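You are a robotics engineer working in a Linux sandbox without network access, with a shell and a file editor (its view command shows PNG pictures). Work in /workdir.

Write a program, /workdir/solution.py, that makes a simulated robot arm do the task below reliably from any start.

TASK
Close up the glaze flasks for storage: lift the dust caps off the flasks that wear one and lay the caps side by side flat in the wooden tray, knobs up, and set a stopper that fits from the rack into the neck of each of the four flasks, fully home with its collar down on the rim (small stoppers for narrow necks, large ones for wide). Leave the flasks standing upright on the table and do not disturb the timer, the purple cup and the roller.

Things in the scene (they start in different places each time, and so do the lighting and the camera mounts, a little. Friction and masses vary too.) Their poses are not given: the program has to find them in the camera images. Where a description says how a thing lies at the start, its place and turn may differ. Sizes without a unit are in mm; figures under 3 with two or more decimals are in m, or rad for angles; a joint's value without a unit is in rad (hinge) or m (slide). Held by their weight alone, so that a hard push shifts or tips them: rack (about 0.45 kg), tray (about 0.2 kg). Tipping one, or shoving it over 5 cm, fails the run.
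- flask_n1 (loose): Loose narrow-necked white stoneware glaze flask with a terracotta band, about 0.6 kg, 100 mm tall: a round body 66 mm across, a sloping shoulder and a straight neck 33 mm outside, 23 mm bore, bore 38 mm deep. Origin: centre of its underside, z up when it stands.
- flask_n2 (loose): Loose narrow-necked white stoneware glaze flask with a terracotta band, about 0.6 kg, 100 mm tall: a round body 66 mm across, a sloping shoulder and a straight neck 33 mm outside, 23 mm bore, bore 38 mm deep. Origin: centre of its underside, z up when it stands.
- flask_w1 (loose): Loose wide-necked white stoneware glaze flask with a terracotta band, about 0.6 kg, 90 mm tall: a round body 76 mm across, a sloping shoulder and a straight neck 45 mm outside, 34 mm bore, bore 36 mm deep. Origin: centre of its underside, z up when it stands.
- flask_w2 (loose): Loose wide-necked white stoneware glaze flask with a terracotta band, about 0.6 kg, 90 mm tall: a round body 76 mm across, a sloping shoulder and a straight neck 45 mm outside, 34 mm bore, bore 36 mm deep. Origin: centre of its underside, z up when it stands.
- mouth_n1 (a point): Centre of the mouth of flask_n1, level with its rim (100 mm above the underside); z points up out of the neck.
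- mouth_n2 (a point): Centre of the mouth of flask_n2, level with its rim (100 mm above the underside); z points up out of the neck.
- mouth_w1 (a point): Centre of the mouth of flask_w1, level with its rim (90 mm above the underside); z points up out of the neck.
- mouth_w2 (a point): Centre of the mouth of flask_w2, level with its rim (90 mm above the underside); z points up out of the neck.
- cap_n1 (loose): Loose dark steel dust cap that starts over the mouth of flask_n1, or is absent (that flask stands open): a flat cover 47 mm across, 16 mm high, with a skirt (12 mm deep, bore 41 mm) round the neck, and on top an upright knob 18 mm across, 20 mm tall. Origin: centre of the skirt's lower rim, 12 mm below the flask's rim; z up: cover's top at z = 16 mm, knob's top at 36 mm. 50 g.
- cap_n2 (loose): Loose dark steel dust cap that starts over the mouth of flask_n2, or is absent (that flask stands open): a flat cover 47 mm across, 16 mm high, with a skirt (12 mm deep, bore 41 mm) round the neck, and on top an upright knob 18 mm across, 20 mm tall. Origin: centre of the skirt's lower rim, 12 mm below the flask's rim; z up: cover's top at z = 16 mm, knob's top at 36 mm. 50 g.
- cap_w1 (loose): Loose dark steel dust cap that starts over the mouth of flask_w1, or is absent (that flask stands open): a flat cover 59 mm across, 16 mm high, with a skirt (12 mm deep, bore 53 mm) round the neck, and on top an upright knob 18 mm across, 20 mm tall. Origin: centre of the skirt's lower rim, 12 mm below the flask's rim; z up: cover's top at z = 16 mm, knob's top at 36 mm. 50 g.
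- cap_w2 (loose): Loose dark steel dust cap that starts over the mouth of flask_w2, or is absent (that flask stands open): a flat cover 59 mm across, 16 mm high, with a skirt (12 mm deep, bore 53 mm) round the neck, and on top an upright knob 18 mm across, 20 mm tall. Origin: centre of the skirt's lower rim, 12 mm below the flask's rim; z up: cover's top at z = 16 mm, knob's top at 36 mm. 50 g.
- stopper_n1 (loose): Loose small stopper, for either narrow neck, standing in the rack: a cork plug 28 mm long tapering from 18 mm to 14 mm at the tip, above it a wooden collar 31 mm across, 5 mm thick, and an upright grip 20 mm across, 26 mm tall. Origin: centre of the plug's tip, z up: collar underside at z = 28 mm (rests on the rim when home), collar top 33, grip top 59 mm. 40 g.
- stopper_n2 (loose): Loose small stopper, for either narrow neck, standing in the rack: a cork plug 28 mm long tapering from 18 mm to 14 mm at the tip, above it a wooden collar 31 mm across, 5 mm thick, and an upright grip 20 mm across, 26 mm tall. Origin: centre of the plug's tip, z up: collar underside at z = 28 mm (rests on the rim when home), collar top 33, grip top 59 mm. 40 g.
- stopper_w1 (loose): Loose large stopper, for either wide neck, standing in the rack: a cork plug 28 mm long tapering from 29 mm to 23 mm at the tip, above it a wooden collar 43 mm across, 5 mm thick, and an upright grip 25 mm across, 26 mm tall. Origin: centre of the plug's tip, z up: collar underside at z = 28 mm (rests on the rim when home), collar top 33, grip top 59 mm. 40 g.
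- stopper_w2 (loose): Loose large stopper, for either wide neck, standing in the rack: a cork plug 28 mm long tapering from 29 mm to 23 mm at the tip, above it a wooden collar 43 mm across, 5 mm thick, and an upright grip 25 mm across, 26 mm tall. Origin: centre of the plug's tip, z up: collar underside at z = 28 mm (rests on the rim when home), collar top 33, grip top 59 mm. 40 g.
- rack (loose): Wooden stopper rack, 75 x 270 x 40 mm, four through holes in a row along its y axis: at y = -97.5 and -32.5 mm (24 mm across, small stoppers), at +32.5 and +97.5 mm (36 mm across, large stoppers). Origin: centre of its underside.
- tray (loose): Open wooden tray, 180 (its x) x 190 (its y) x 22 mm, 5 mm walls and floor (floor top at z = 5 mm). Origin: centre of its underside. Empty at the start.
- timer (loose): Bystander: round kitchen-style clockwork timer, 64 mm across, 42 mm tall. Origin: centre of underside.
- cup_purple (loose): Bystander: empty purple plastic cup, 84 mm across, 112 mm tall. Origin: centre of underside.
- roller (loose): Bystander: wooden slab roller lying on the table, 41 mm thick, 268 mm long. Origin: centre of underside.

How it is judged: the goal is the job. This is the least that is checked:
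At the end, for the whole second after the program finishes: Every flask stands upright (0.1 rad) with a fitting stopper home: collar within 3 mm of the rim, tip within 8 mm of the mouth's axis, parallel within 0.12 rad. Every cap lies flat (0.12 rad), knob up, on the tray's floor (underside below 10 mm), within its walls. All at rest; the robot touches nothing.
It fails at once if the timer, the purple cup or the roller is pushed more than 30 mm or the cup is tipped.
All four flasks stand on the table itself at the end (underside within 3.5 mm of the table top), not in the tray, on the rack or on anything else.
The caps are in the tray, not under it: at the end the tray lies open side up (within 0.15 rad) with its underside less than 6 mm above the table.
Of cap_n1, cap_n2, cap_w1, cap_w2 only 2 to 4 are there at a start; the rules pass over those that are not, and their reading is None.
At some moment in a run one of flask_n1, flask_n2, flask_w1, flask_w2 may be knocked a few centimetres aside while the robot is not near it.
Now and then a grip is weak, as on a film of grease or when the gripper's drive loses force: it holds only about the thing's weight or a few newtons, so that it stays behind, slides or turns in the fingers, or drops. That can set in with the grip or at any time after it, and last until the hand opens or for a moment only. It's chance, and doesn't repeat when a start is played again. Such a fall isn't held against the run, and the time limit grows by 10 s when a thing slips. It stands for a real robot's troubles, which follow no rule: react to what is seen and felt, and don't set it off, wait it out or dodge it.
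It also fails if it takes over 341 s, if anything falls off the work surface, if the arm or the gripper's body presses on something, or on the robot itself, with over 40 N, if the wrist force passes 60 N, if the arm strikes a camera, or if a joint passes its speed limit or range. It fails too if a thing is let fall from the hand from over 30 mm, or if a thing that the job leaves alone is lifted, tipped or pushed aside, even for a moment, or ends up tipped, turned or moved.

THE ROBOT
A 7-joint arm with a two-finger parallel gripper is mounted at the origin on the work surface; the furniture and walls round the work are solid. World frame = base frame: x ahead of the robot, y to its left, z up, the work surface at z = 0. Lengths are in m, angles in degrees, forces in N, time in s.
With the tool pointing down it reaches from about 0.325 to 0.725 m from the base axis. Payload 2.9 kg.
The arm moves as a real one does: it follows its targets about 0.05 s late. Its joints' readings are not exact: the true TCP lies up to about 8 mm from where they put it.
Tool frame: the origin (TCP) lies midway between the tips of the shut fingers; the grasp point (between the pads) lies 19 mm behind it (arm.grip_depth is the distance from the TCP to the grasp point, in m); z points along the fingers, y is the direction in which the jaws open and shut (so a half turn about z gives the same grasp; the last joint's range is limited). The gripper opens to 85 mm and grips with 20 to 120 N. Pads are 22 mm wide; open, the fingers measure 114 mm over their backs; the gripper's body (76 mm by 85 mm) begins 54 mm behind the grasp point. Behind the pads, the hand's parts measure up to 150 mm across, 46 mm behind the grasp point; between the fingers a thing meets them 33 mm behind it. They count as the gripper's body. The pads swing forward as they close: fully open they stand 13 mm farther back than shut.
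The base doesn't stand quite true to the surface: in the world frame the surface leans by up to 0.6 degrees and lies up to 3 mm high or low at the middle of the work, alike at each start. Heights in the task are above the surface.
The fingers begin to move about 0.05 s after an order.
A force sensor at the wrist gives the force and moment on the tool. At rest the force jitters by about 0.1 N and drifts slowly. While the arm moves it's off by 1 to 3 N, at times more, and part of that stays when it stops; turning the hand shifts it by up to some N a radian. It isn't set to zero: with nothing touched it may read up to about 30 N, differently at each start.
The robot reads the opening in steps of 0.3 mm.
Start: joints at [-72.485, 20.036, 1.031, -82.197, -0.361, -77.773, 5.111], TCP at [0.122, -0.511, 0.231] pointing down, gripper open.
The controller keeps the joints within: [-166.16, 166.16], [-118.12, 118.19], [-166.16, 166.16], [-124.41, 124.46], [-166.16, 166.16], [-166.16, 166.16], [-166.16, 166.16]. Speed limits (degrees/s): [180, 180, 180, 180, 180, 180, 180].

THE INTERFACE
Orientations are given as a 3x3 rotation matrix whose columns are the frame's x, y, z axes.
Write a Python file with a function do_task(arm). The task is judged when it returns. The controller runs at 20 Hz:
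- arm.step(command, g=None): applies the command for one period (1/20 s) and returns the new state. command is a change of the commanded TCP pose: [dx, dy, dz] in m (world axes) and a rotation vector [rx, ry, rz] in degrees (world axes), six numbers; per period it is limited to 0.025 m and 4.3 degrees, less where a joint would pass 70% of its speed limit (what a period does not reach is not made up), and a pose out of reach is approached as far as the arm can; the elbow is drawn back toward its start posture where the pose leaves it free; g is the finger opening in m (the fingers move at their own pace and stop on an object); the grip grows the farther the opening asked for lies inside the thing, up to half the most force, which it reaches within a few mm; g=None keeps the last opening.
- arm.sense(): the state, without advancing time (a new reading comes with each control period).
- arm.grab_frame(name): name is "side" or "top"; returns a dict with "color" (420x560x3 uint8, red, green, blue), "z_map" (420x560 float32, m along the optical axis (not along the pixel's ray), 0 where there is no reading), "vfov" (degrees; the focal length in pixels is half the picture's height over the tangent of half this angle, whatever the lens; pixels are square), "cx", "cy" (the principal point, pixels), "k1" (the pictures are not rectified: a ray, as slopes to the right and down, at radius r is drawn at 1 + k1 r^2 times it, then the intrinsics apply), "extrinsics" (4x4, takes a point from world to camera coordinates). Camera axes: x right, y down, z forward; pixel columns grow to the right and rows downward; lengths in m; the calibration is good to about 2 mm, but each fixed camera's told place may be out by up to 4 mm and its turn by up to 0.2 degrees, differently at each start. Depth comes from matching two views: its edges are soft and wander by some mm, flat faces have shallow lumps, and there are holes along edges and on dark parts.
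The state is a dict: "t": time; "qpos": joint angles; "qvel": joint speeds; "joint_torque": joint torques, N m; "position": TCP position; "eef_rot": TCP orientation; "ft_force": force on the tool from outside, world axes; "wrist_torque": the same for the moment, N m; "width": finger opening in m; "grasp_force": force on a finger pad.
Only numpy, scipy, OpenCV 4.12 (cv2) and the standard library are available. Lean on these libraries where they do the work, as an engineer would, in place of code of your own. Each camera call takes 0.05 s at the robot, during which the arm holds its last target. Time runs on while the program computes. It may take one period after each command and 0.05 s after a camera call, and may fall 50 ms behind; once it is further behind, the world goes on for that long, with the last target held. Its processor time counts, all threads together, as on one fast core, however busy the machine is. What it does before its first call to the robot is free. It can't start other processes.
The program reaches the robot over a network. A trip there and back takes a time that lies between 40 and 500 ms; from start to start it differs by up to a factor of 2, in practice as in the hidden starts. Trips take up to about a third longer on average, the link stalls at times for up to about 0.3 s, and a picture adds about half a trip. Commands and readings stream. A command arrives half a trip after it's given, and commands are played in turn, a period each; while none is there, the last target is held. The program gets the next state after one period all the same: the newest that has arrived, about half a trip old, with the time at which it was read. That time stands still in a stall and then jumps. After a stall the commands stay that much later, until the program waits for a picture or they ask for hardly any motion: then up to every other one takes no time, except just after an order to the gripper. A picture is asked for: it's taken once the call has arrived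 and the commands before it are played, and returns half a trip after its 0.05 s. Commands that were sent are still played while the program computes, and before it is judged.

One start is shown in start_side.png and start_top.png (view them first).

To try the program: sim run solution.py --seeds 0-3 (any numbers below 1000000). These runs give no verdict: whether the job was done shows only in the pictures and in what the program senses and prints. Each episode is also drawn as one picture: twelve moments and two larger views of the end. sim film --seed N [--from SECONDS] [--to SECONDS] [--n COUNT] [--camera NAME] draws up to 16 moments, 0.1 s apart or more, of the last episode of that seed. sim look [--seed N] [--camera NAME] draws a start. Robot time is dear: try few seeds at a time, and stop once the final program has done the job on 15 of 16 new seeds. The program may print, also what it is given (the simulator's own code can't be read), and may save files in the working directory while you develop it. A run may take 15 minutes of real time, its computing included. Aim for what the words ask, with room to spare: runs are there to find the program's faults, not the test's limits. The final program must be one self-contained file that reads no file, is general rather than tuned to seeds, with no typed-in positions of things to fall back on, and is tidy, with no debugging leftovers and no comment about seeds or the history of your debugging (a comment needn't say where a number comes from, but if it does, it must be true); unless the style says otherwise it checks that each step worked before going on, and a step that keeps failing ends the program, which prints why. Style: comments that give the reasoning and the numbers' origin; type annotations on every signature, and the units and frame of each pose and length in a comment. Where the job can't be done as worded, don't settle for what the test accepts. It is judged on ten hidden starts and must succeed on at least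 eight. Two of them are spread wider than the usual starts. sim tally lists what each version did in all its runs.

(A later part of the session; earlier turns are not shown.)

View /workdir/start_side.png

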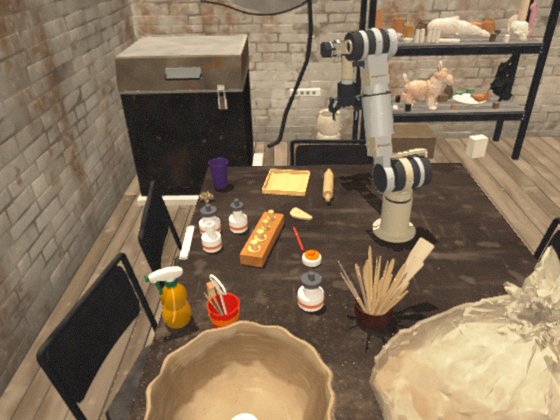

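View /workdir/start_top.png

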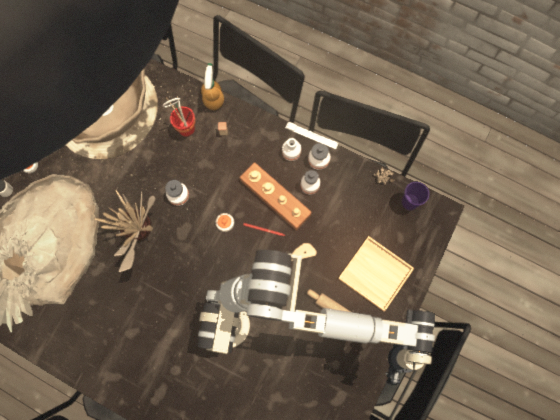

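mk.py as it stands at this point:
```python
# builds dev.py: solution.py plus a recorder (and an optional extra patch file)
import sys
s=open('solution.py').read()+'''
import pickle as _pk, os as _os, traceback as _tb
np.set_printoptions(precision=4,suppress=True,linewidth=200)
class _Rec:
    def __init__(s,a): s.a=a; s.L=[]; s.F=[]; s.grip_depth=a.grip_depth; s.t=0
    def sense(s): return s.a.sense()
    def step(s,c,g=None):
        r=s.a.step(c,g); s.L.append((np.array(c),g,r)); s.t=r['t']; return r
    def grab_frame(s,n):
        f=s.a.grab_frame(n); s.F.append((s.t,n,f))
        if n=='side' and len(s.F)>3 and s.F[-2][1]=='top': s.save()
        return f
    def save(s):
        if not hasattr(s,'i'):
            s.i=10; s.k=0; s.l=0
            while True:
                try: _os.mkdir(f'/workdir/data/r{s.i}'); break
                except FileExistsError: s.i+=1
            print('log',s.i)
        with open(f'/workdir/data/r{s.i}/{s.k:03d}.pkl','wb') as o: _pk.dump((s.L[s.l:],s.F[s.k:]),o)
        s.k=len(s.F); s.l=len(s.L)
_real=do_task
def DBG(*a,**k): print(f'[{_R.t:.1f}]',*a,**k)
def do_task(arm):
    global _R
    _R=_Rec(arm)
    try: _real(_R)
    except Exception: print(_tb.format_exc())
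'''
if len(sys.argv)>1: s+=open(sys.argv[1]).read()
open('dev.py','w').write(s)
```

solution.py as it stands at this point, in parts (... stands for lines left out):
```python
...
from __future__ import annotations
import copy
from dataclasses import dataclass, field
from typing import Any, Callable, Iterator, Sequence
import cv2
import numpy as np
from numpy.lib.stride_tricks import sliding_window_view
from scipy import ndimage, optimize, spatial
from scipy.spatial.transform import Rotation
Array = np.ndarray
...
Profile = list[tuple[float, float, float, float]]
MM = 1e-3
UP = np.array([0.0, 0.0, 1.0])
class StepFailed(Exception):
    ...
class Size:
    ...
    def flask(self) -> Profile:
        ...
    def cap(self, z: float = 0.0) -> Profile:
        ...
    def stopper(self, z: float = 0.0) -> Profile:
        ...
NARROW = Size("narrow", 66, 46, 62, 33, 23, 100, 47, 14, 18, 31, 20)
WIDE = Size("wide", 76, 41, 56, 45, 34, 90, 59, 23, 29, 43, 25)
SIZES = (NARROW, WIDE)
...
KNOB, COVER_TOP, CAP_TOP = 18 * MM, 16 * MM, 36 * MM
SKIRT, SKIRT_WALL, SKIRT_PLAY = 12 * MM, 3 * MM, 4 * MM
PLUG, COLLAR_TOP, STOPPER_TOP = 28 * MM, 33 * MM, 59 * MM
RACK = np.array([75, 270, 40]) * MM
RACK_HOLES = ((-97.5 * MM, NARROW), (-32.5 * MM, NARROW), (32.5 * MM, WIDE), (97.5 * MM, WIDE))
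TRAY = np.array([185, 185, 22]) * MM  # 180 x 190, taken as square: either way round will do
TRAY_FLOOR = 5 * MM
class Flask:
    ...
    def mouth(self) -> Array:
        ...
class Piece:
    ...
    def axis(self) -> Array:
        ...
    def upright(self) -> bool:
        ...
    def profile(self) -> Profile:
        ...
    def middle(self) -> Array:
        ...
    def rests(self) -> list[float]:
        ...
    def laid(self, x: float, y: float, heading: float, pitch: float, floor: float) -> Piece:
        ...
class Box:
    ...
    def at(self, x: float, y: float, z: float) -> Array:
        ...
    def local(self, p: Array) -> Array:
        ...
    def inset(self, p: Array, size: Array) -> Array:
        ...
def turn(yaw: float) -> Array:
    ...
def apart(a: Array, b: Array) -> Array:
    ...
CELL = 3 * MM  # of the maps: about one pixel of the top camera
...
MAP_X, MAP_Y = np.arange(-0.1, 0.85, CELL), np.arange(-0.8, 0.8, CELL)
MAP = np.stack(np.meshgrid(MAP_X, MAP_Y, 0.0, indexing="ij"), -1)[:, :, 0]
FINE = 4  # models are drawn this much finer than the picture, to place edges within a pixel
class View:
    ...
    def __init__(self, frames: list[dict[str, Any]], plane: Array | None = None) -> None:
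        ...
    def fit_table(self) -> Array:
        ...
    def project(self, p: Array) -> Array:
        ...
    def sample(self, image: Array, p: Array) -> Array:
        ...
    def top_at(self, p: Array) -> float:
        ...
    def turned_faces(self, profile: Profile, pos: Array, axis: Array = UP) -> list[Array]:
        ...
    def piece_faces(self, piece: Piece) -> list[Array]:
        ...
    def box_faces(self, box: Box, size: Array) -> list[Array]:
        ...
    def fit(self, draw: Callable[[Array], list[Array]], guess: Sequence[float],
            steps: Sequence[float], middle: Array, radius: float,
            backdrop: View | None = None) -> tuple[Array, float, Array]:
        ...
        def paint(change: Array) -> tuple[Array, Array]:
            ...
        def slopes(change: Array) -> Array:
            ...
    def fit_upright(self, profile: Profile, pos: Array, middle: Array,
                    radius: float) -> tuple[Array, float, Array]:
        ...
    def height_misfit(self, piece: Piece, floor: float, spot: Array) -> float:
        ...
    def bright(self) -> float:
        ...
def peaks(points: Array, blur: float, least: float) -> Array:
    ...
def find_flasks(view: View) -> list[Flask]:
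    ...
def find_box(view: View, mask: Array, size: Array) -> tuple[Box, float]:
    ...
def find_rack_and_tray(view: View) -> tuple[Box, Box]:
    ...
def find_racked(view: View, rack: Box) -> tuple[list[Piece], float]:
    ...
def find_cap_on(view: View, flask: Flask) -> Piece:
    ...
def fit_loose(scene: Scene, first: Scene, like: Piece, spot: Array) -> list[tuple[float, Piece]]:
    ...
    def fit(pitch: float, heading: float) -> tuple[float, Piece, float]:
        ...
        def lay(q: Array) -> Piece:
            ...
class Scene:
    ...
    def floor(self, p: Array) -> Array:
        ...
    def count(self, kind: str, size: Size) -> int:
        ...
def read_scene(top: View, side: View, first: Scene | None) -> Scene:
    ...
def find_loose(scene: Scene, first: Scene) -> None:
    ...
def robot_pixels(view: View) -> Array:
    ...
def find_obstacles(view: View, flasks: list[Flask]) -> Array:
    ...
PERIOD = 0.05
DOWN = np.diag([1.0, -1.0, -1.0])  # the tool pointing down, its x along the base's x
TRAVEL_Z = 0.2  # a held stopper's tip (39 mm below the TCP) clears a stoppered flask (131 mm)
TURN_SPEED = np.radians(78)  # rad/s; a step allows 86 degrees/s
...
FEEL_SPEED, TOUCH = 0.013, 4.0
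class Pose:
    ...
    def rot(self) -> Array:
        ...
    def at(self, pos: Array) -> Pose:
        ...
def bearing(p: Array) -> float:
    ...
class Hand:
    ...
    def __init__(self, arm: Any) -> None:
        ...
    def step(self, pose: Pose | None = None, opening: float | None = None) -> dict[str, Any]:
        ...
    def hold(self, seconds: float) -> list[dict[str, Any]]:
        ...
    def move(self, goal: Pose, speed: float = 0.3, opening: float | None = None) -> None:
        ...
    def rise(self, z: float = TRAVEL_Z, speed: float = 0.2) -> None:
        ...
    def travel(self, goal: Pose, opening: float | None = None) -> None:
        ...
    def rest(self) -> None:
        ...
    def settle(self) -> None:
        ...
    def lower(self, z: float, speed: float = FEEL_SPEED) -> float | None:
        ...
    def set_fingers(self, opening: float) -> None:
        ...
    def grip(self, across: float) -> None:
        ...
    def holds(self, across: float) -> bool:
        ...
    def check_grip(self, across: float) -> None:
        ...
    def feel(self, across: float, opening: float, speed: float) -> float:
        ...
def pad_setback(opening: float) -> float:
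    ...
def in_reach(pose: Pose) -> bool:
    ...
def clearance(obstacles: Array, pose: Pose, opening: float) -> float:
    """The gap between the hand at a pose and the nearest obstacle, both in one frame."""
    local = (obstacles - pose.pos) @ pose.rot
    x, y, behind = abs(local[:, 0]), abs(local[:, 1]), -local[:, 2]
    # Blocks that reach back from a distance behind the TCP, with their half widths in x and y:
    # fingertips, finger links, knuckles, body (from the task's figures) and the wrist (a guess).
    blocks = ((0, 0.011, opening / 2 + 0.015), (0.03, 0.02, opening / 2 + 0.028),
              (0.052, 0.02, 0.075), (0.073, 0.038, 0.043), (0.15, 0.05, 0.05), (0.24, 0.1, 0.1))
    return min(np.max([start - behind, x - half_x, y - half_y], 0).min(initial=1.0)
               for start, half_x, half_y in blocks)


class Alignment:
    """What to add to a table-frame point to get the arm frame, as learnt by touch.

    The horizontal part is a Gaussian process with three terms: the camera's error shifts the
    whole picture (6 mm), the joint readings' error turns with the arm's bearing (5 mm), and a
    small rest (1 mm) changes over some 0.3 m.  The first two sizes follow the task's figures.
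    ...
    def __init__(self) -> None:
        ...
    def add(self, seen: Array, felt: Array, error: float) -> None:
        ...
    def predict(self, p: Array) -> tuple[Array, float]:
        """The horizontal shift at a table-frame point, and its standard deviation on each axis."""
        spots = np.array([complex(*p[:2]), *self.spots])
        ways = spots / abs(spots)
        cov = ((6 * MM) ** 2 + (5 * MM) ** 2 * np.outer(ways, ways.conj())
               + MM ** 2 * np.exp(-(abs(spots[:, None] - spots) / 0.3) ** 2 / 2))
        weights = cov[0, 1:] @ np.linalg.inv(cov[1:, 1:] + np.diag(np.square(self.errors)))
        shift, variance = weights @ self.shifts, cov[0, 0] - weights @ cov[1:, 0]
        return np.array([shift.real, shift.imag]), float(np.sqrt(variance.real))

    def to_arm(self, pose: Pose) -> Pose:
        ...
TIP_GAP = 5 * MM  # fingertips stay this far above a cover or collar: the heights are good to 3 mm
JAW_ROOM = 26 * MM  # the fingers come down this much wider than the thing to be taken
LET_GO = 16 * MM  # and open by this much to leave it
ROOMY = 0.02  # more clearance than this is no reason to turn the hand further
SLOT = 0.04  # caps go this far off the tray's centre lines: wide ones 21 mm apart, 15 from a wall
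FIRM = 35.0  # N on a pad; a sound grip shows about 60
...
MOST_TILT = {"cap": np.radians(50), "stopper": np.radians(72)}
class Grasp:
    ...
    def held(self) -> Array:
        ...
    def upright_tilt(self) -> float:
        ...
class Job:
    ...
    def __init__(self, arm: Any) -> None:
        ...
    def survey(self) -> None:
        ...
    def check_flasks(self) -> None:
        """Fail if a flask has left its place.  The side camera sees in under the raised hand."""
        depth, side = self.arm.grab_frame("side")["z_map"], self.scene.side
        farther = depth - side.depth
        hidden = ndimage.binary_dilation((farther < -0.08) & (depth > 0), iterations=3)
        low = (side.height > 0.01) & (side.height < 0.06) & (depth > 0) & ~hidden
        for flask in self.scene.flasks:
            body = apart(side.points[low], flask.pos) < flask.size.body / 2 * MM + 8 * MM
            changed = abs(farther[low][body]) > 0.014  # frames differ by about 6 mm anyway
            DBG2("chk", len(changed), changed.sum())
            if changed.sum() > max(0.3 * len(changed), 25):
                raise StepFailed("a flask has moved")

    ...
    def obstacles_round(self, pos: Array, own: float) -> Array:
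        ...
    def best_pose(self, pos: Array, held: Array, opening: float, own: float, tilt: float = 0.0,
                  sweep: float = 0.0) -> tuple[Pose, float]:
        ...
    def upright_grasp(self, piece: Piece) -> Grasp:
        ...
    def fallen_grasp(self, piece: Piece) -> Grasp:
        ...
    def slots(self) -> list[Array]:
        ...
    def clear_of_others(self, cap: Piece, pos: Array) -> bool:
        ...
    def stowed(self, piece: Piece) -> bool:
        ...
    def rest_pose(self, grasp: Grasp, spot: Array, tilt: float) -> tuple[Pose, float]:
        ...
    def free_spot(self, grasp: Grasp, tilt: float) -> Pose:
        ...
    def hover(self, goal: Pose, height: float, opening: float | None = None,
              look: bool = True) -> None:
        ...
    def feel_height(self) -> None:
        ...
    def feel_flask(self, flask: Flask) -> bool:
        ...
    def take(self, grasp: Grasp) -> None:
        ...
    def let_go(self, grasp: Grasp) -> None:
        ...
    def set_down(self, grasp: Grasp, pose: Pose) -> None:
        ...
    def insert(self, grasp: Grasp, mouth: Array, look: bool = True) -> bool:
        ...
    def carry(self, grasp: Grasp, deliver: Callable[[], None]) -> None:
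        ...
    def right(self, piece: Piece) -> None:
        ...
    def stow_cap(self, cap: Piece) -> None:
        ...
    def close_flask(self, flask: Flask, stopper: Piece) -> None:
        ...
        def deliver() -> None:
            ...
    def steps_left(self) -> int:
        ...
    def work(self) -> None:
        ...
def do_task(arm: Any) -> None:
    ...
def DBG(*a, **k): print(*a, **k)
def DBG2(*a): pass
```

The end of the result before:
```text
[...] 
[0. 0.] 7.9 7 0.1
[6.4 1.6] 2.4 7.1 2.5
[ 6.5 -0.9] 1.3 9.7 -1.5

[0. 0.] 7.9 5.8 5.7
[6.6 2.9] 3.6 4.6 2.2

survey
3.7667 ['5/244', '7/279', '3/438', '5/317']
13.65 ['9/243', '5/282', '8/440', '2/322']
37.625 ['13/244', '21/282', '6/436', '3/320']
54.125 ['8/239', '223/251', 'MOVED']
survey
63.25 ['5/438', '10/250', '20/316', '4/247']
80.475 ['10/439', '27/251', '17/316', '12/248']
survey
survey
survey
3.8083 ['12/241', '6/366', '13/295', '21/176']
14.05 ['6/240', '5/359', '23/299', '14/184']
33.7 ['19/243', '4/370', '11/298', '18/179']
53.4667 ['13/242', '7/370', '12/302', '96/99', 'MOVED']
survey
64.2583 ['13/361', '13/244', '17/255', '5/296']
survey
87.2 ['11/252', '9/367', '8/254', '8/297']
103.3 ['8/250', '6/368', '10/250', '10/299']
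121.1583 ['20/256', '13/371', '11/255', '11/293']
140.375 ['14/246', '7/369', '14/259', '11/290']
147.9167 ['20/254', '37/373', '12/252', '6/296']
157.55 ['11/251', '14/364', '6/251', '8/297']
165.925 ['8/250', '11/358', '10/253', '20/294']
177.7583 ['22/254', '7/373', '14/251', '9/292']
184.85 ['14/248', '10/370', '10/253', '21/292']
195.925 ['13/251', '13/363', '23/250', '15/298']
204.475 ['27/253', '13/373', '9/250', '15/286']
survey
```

```bash
cd /workdir; sed -i 's/max(0.3 \* len(changed), 25)/max(0.35 * len(changed), 25)/; s/rest (1 mm) changes over some 0.3 m/rest (1.5 mm) changes over some 0.3 m/; s/+ MM \*\* 2 \* np.exp/+ (1.5 * MM) ** 2 * np.exp/' solution.py
cat > drop3.py <<'E'

def _real(arm):
    cv2.setNumThreads(1)
    j=Job(arm); j.survey(); sc=j.scene; h=j.hand
    j.feel_height(); j.feel_flask(min(sc.flasks,key=lambda f:(f.state!='open',f.size.cover)))
    j.check_flasks=lambda:None
    used=[]
    def spot():
        c=[turn(a)@(r,0,0) for r in np.arange(.44,.62,.02) for a in np.arange(-.45,.75,.04)]
        p=max(c,key=lambda p:min([apart(sc.obstacles,p).min(),-sc.tray.inset(p,TRAY)]+[apart(p,q)-.05 for q in used])); used.append(p); return p
    for s in (sc.racked[0],sc.racked[3]):
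        g=j.upright_grasp(s); j.take(g); j.set_down(g,j.rest_pose(g,spot(),.5)[0])
    if sc.rack.pos[1]>0.06:
        f=[f for f in sc.flasks if f.state=='capped'][0]; j.take(j.upright_grasp(find_cap_on(sc.top,f)))
        p=sc.tray.at(.09,0,0); p=max([sc.tray.at(x,y,0) for x,y in((.09,0),(-.09,0),(0,.09),(0,-.09))],key=lambda p:p[1])
        h.travel(j.align.to_arm(Pose(p,bearing(p)))); h.hold(.5); h.set_fingers(.05)
    while h.state['t']<250:
        try:
            j.survey(); DBG([(p.kind,p.size.name,p.middle,np.degrees([p.heading,p.pitch]).round()) for p in j.scene.loose])
            todo=sorted([p for p in j.scene.loose if not p.upright],key=lambda p:p.kind)
            up=[p for p in j.scene.loose if p.upright and p.kind=='stopper']
            fl=[(f,p) for p in up for f in j.scene.flasks if f.state=='open' and f.size is p.size]
            if fl: j.close_flask(*fl[0])
            if not todo: break
            j.right(todo[0])
        except StepFailed as e: DBG('fail',e); h.rise()
E
python3 mk.py drop3.py; time sim run dev.py --seeds 2-4
```

```text
seed 2: ran (49.39 s, 1.54 s of it while the program computed)
  peaks (forces smoothed over 0.04 s; joint_speed as a share of its limit): {'wrist_N': 17.96, 'joint_speed': 0.41}
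  printed:
    log 12
    [11.0] dz -0.0005174557365240189
    [32.5] felt narrow open [0.6498 0.1513 0.    ] pred (array([0., 0.]), 0.007952986860293434) meas [ 0.0013 -0.0012] 0.01738665044714144
    [40.4] gripped stopper narrow None 0.017728 [0. 0.]
    Traceback (most recent call last):
      File "/workdir/dev.py", line 1302, in do_task
        try: _real(_R)
             ~~~~~^^^^
      File "/workdir/dev.py", line 1315, in _real
        g=j.upright_grasp(s); j.take(g); j.set_down(g,j.rest_pose(g,spot(),.5)[0])
                                         ~~~~~~~~~~^^^^^^^^^^^^^^^^^^^^^^^^^^^^^^^
      File "/workdir/dev.py", line 1116, in set_down
        self.hand.check_grip(grasp.across)
        ~~~~~~~~~~~~~~~~~~~~^^^^^^^^^^^^^^
      File "/workdir/dev.py", line 757, in check_grip
        raise StepFailed("the thing has slipped out of the fingers")
    program.StepFailed: the thing has slipped out of the fingers
seed 3: ran (254.78 s, 43.98 s of it while the program computed)
  peaks (forces smoothed over 0.04 s; joint_speed as a share of its limit): {'wrist_N': 18.85, 'joint_speed': 0.5}
  printed:
    log 11
    [10.3] dz 0.003484445681120634
    [29.6] felt wide open [0.4864 0.3422 0.    ] pred (array([0., 0.]), 0.007952986860293434) meas [0.0064 0.0058] 0.015766797959084856
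    [37.6] gripped stopper narrow None 0.018005 [0. 0.]
    Weak grip on a stopper: setting it back
    [40.4] gripped stopper narrow None 0.018005 [0. 0.]
    [48.5] set down [0.3512 0.2971 0.0367] [-49.32    28.6479] -0.00019461751634987368 0.018005 59.56154823303223
    [58.3] gripped stopper wide None 0.022991 [0. 0.]
    Weak grip on a stopper: setting it back
    [61.3] gripped stopper wide None 0.022991 [0. 0.]
    [70.7] set down [ 0.4908 -0.1719  0.0389] [-108.9076   28.6479] -0.002639692939385395 0.022991 60.6796395778656
    [78.6] gripped cap narrow None 0.015512000000000001 [0. 0.]
    [88.2] [('stopper', 'narrow', array([0.3691, 0.2782, 0.0157]), array([310., -12.])), ('stopper', 'wide', array([ 0.4939, -0.173 ,  0.0211]), array([299.,  20.]))]
    [99.8] gripped stopper narrow None 0.017451 [-45.      56.9442]
    [109.4] set down [0.5869 0.0381 0.0473] [64.0342 56.9442] -0.0027118752040437497 0.017451 59.08138453960419
    [119.7] [('stopper', 'narrow', array([0.5888, 0.0416, 0.0305]), array([ 0., 90.])), ('stopper', 'wide', array([ 0.4939, -0.173 ,  0.0211]), array([299.,  20.]))]
    [130.4] gripped stopper narrow None 0.018005 [0. 0.]
    [140.2] insert 0 0 0.0020585152327097928 0.017728 60.42064905166626
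    [141.5] fail a fallen stopper lies where the hand cannot get at it
    [146.9] [('stopper', 'wide', array([ 0.4939, -0.173 ,  0.0211]), array([299.,  20.]))]
    [146.9] fail a fallen stopper lies where the hand cannot get at it
    [151.5] [('stopper', 'wide', array([ 0.494 , -0.173 ,  0.0211]), array([299.,  20.]))]
    [151.5] fail a fallen stopper lies where the hand cannot get at it
    [156.1] [('stopper', 'wide', array([ 0.494 , -0.173 ,  0.0211]), array([299.,  20.]))]
    [156.1] fail a fallen stopper lies where the hand cannot get at it
    [160.5] [('stopper', 'wide', array([ 0.494 , -0.1732,  0.0211]), array([299.,  20.]))]
    [160.5] fail a fallen stopper lies where the hand cannot get at it
    [165.0] [('stopper', 'wide', array([ 0.494 , -0.173 ,  0.0211]), array([299.,  20.]))]
    [165.0] fail a fallen stopper lies where the hand cannot get at it
    [169.4] [('stopper', 'wide', array([ 0.4941, -0.1732,  0.0211]), array([299.,  20.]))]
    [169.4] fail a fallen stopper lies where the hand cannot get at it
    [173.8] [('stopper', 'wide', array([ 0.4939, -0.173 ,  0.0211]), array([299.,  20.]))]
    [173.8] fail a fallen stopper lies where the hand cannot get at it
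    [178.3] [('stopper', 'wide', array([ 0.4939, -0.173 ,  0.0211]), array([299.,  20.]))]
    [178.3] fail a fallen stopper lies where the hand cannot get at it
    [182.7] [('stopper', 'wide', array([ 0.4944, -0.1735,  0.0211]), array([299.,  20.]))]
    [182.7] fail a fallen stopper lies where the hand cannot get at it
    [186.7] [('stopper', 'wide', array([ 0.4939, -0.1729,  0.0211]), array([299.,  20.]))]
    [186.7] fail a fallen stopper lies where the hand cannot get at it
    [191.4] [('stopper', 'wide', array([ 0.494 , -0.1732,  0.0211]), array([299.,  20.]))]
    [191.4] fail a fallen stopper lies where the hand cannot get at it
    [196.0] [('stopper', 'wide', array([ 0.4939, -0.1729,  0.0211]), array([299.,  20.]))]
    [196.0] fail a fallen stopper lies where the hand cannot get at it
    [200.2] [('stopper', 'wide', array([ 0.494 , -0.1731,  0.0211]), array([299.,  20.]))]
    [200.2] fail a fallen stopper lies where the hand cannot get at it
    [204.6] [('stopper', 'wide', array([ 0.494 , -0.1731,  0.0211]), array([299.,  20.]))]
    [204.6] fail a fallen stopper lies where the hand cannot get at it
    [209.1] [('stopper', 'wide', array([ 0.494 , -0.1731,  0.0211]), array([299.,  20.]))]
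    [209.1] fail a fallen stopper lies where the hand cannot get at it
    [214.4] [('stopper', 'wide', array([ 0.4942, -0.1733,  0.0211]), array([299.,  20.]))]
    [214.4] fail a fallen stopper lies where the hand cannot get at it
    [219.4] [('stopper', 'wide', array([ 0.494 , -0.1732,  0.0211]), array([299.,  20.]))]
    [219.4] fail a fallen stopper lies where the hand cannot get at it
    [223.6] [('stopper', 'wide', array([ 0.494 , -0.1731,  0.0211]), array([299.,  20.]))]
    [223.6] fail a fallen stopper lies where the hand cannot get at it
    [227.9] [('stopper', 'wide', array([ 0.494 , -0.1731,  0.0211]), array([299.,  20.]))]
    [227.9] fail a fallen stopper lies where the hand cannot get at it
    [232.3] [('stopper', 'wide', array([ 0.4939, -0.1729,  0.0211]), array([299.,  20.]))]
    [232.3] fail a fallen stopper lies where the hand cannot get at it
    [236.7] [('stopper', 'wide', array([ 0.4941, -0.1733,  0.0211]), array([299.,  20.]))]
    [236.7] fail a fallen stopper lies where the hand cannot get at it
    [240.8] [('stopper', 'wide', array([ 0.4939, -0.1729,  0.0211]), array([299.,  20.]))]
    [240.8] fail a fallen stopper lies where the hand cannot get at it
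    [244.8] [('stopper', 'wide', array([ 0.4944, -0.1736,  0.0211]), array([299.,  20.]))]
    [244.8] fail a fallen stopper lies where the hand cannot get at it
    [249.2] [('stopper', 'wide', array([ 0.4939, -0.173 ,  0.0211]), array([299.,  20.]))]
    [249.2] fail a fallen stopper lies where the hand cannot get at it
    [253.4] [('stopper', 'wide', array([ 0.4939, -0.1729,  0.0211]), array([299.,  20.]))]
    [253.4] fail a fallen stopper lies where the hand cannot get at it
seed 4: ran (259.72 s, 17.41 s of it while the program computed)
  peaks (forces smoothed over 0.04 s; joint_speed as a share of its limit): {'wrist_N': 20.47, 'joint_speed': 0.52}
  printed:
    log 10
    [12.1] dz 0.006996465468498634
    [30.9] felt narrow open [0.655  0.0968 0.    ] pred (array([0., 0.]), 0.007952986860293434) meas [ 0.0076 -0.0007] 0.04551607230712106
    [37.9] gripped stopper narrow None 0.017728 [0. 0.]
    [49.1] set down [0.4863 0.3568 0.0367] [66.0963 28.6479] -0.0016217079868335038 0.017728 59.5321261882782
    [57.9] gripped stopper wide None 0.022991 [0. 0.]
    [66.8] set down [ 0.4324 -0.1667  0.0389] [-6.1994 28.6479] -0.0017098548845873446 0.022991 59.70693111419678
    [74.0] gripped cap wide None 0.015512000000000001 [0. 0.]
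    [84.1] [('stopper', 'narrow', array([0.4902, 0.3741, 0.0157]), array([ 69., -12.])), ('stopper', 'wide', array([ 0.4634, -0.1688,  0.0211]), array([ -5., -19.])), ('cap', 'wide', array([ 0.5059, -0.3735,  0.0313]), array([ 52., -46.]))]
    [84.1] fail a fallen cap lies where the hand cannot get at it
    [89.9] [('stopper', 'narrow', array([0.4902, 0.3742, 0.0157]), array([ 69., -12.])), ('stopper', 'wide', array([ 0.4631, -0.1688,  0.0211]), array([ -5., -19.])), ('cap', 'wide', array([ 0.5047, -0.3761,  0.0313]), array([ 69., -46.]))]
    [96.6] gripped cap wide None 0.057339 [-37.5     98.2073]
    [108.4] set down [ 0.3518 -0.2471  0.0188] [-35.08  50.  ] -0.004940480703768277 0.057339 64.26248967647552
    [116.6] [('cap', 'wide', array([ 0.361 , -0.2548,  0.008 ]), array([ 0., 90.])), ('stopper', 'narrow', array([0.4902, 0.3742, 0.0157]), array([ 69., -12.])), ('stopper', 'wide', array([ 0.4633, -0.1686,  0.0211]), array([ -6., -19.]))]
    [127.9] gripped stopper narrow None 0.018005 [  7.5    -94.4442]
    [138.4] set down [ 0.5607 -0.1963  0.004 ] [-92.8913   7.5   ] -0.0004291159063369958 0.018005 58.58679234981537
    [146.9] [('cap', 'wide', array([ 0.3611, -0.2547,  0.008 ]), array([ 0., 90.])), ('stopper', 'narrow', array([ 0.558 , -0.1826,  0.0157]), array([268., -12.])), ('stopper', 'wide', array([ 0.4634, -0.1687,  0.0211]), array([ -5., -19.]))]
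    [155.5] gripped stopper narrow None 0.017451 [ 45.     -56.9442]
    [171.3] set down [0.3971 0.4377 0.0473] [122.4282 -56.9442] -0.006700261394790408 0.017451 59.26299333572388
    [182.8] [('cap', 'wide', array([ 0.361 , -0.2547,  0.008 ]), array([ 0., 90.])), ('stopper', 'narrow', array([0.3941, 0.4385, 0.0305]), array([ 0., 90.])), ('stopper', 'wide', array([ 0.4631, -0.1688,  0.0211]), array([ -5., -19.]))]
    [193.8] gripped stopper narrow None 0.017728 [0. 0.]
    [204.0] insert 0 0 0.0010987613941817326 0.017728 59.95976507663727
    [214.6] gripped stopper wide None 0.024099000000000002 [ 15.     -94.0935]
    [224.5] set down [ 0.5608 -0.1946  0.0074] [-92.8913  15.    ] -0.002039304620755699 0.024099000000000002 57.79220402240753
    [231.8] [('cap', 'wide', array([ 0.3611, -0.2547,  0.008 ]), array([ 0., 90.])), ('stopper', 'wide', array([ 0.5586, -0.1759,  0.0211]), array([272., -19.]))]
    [242.2] gripped stopper wide None 0.022991 [ 45.     -64.0935]
    [256.6] set down [ 0.4497 -0.137   0.0459] [ 72.1111 -64.0935] -0.005115933902599637 0.022991 58.929734230041504
seed 2 drawn, picture: /workdir/pics/film_18_2.png
seed 3 drawn, picture: /workdir/pics/film_18_3.png
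seed 4 drawn, picture: /workdir/pics/film_18_4.png
3 run

real	14m36.180s
user	0m0.048s
sys	0m0.008s
```

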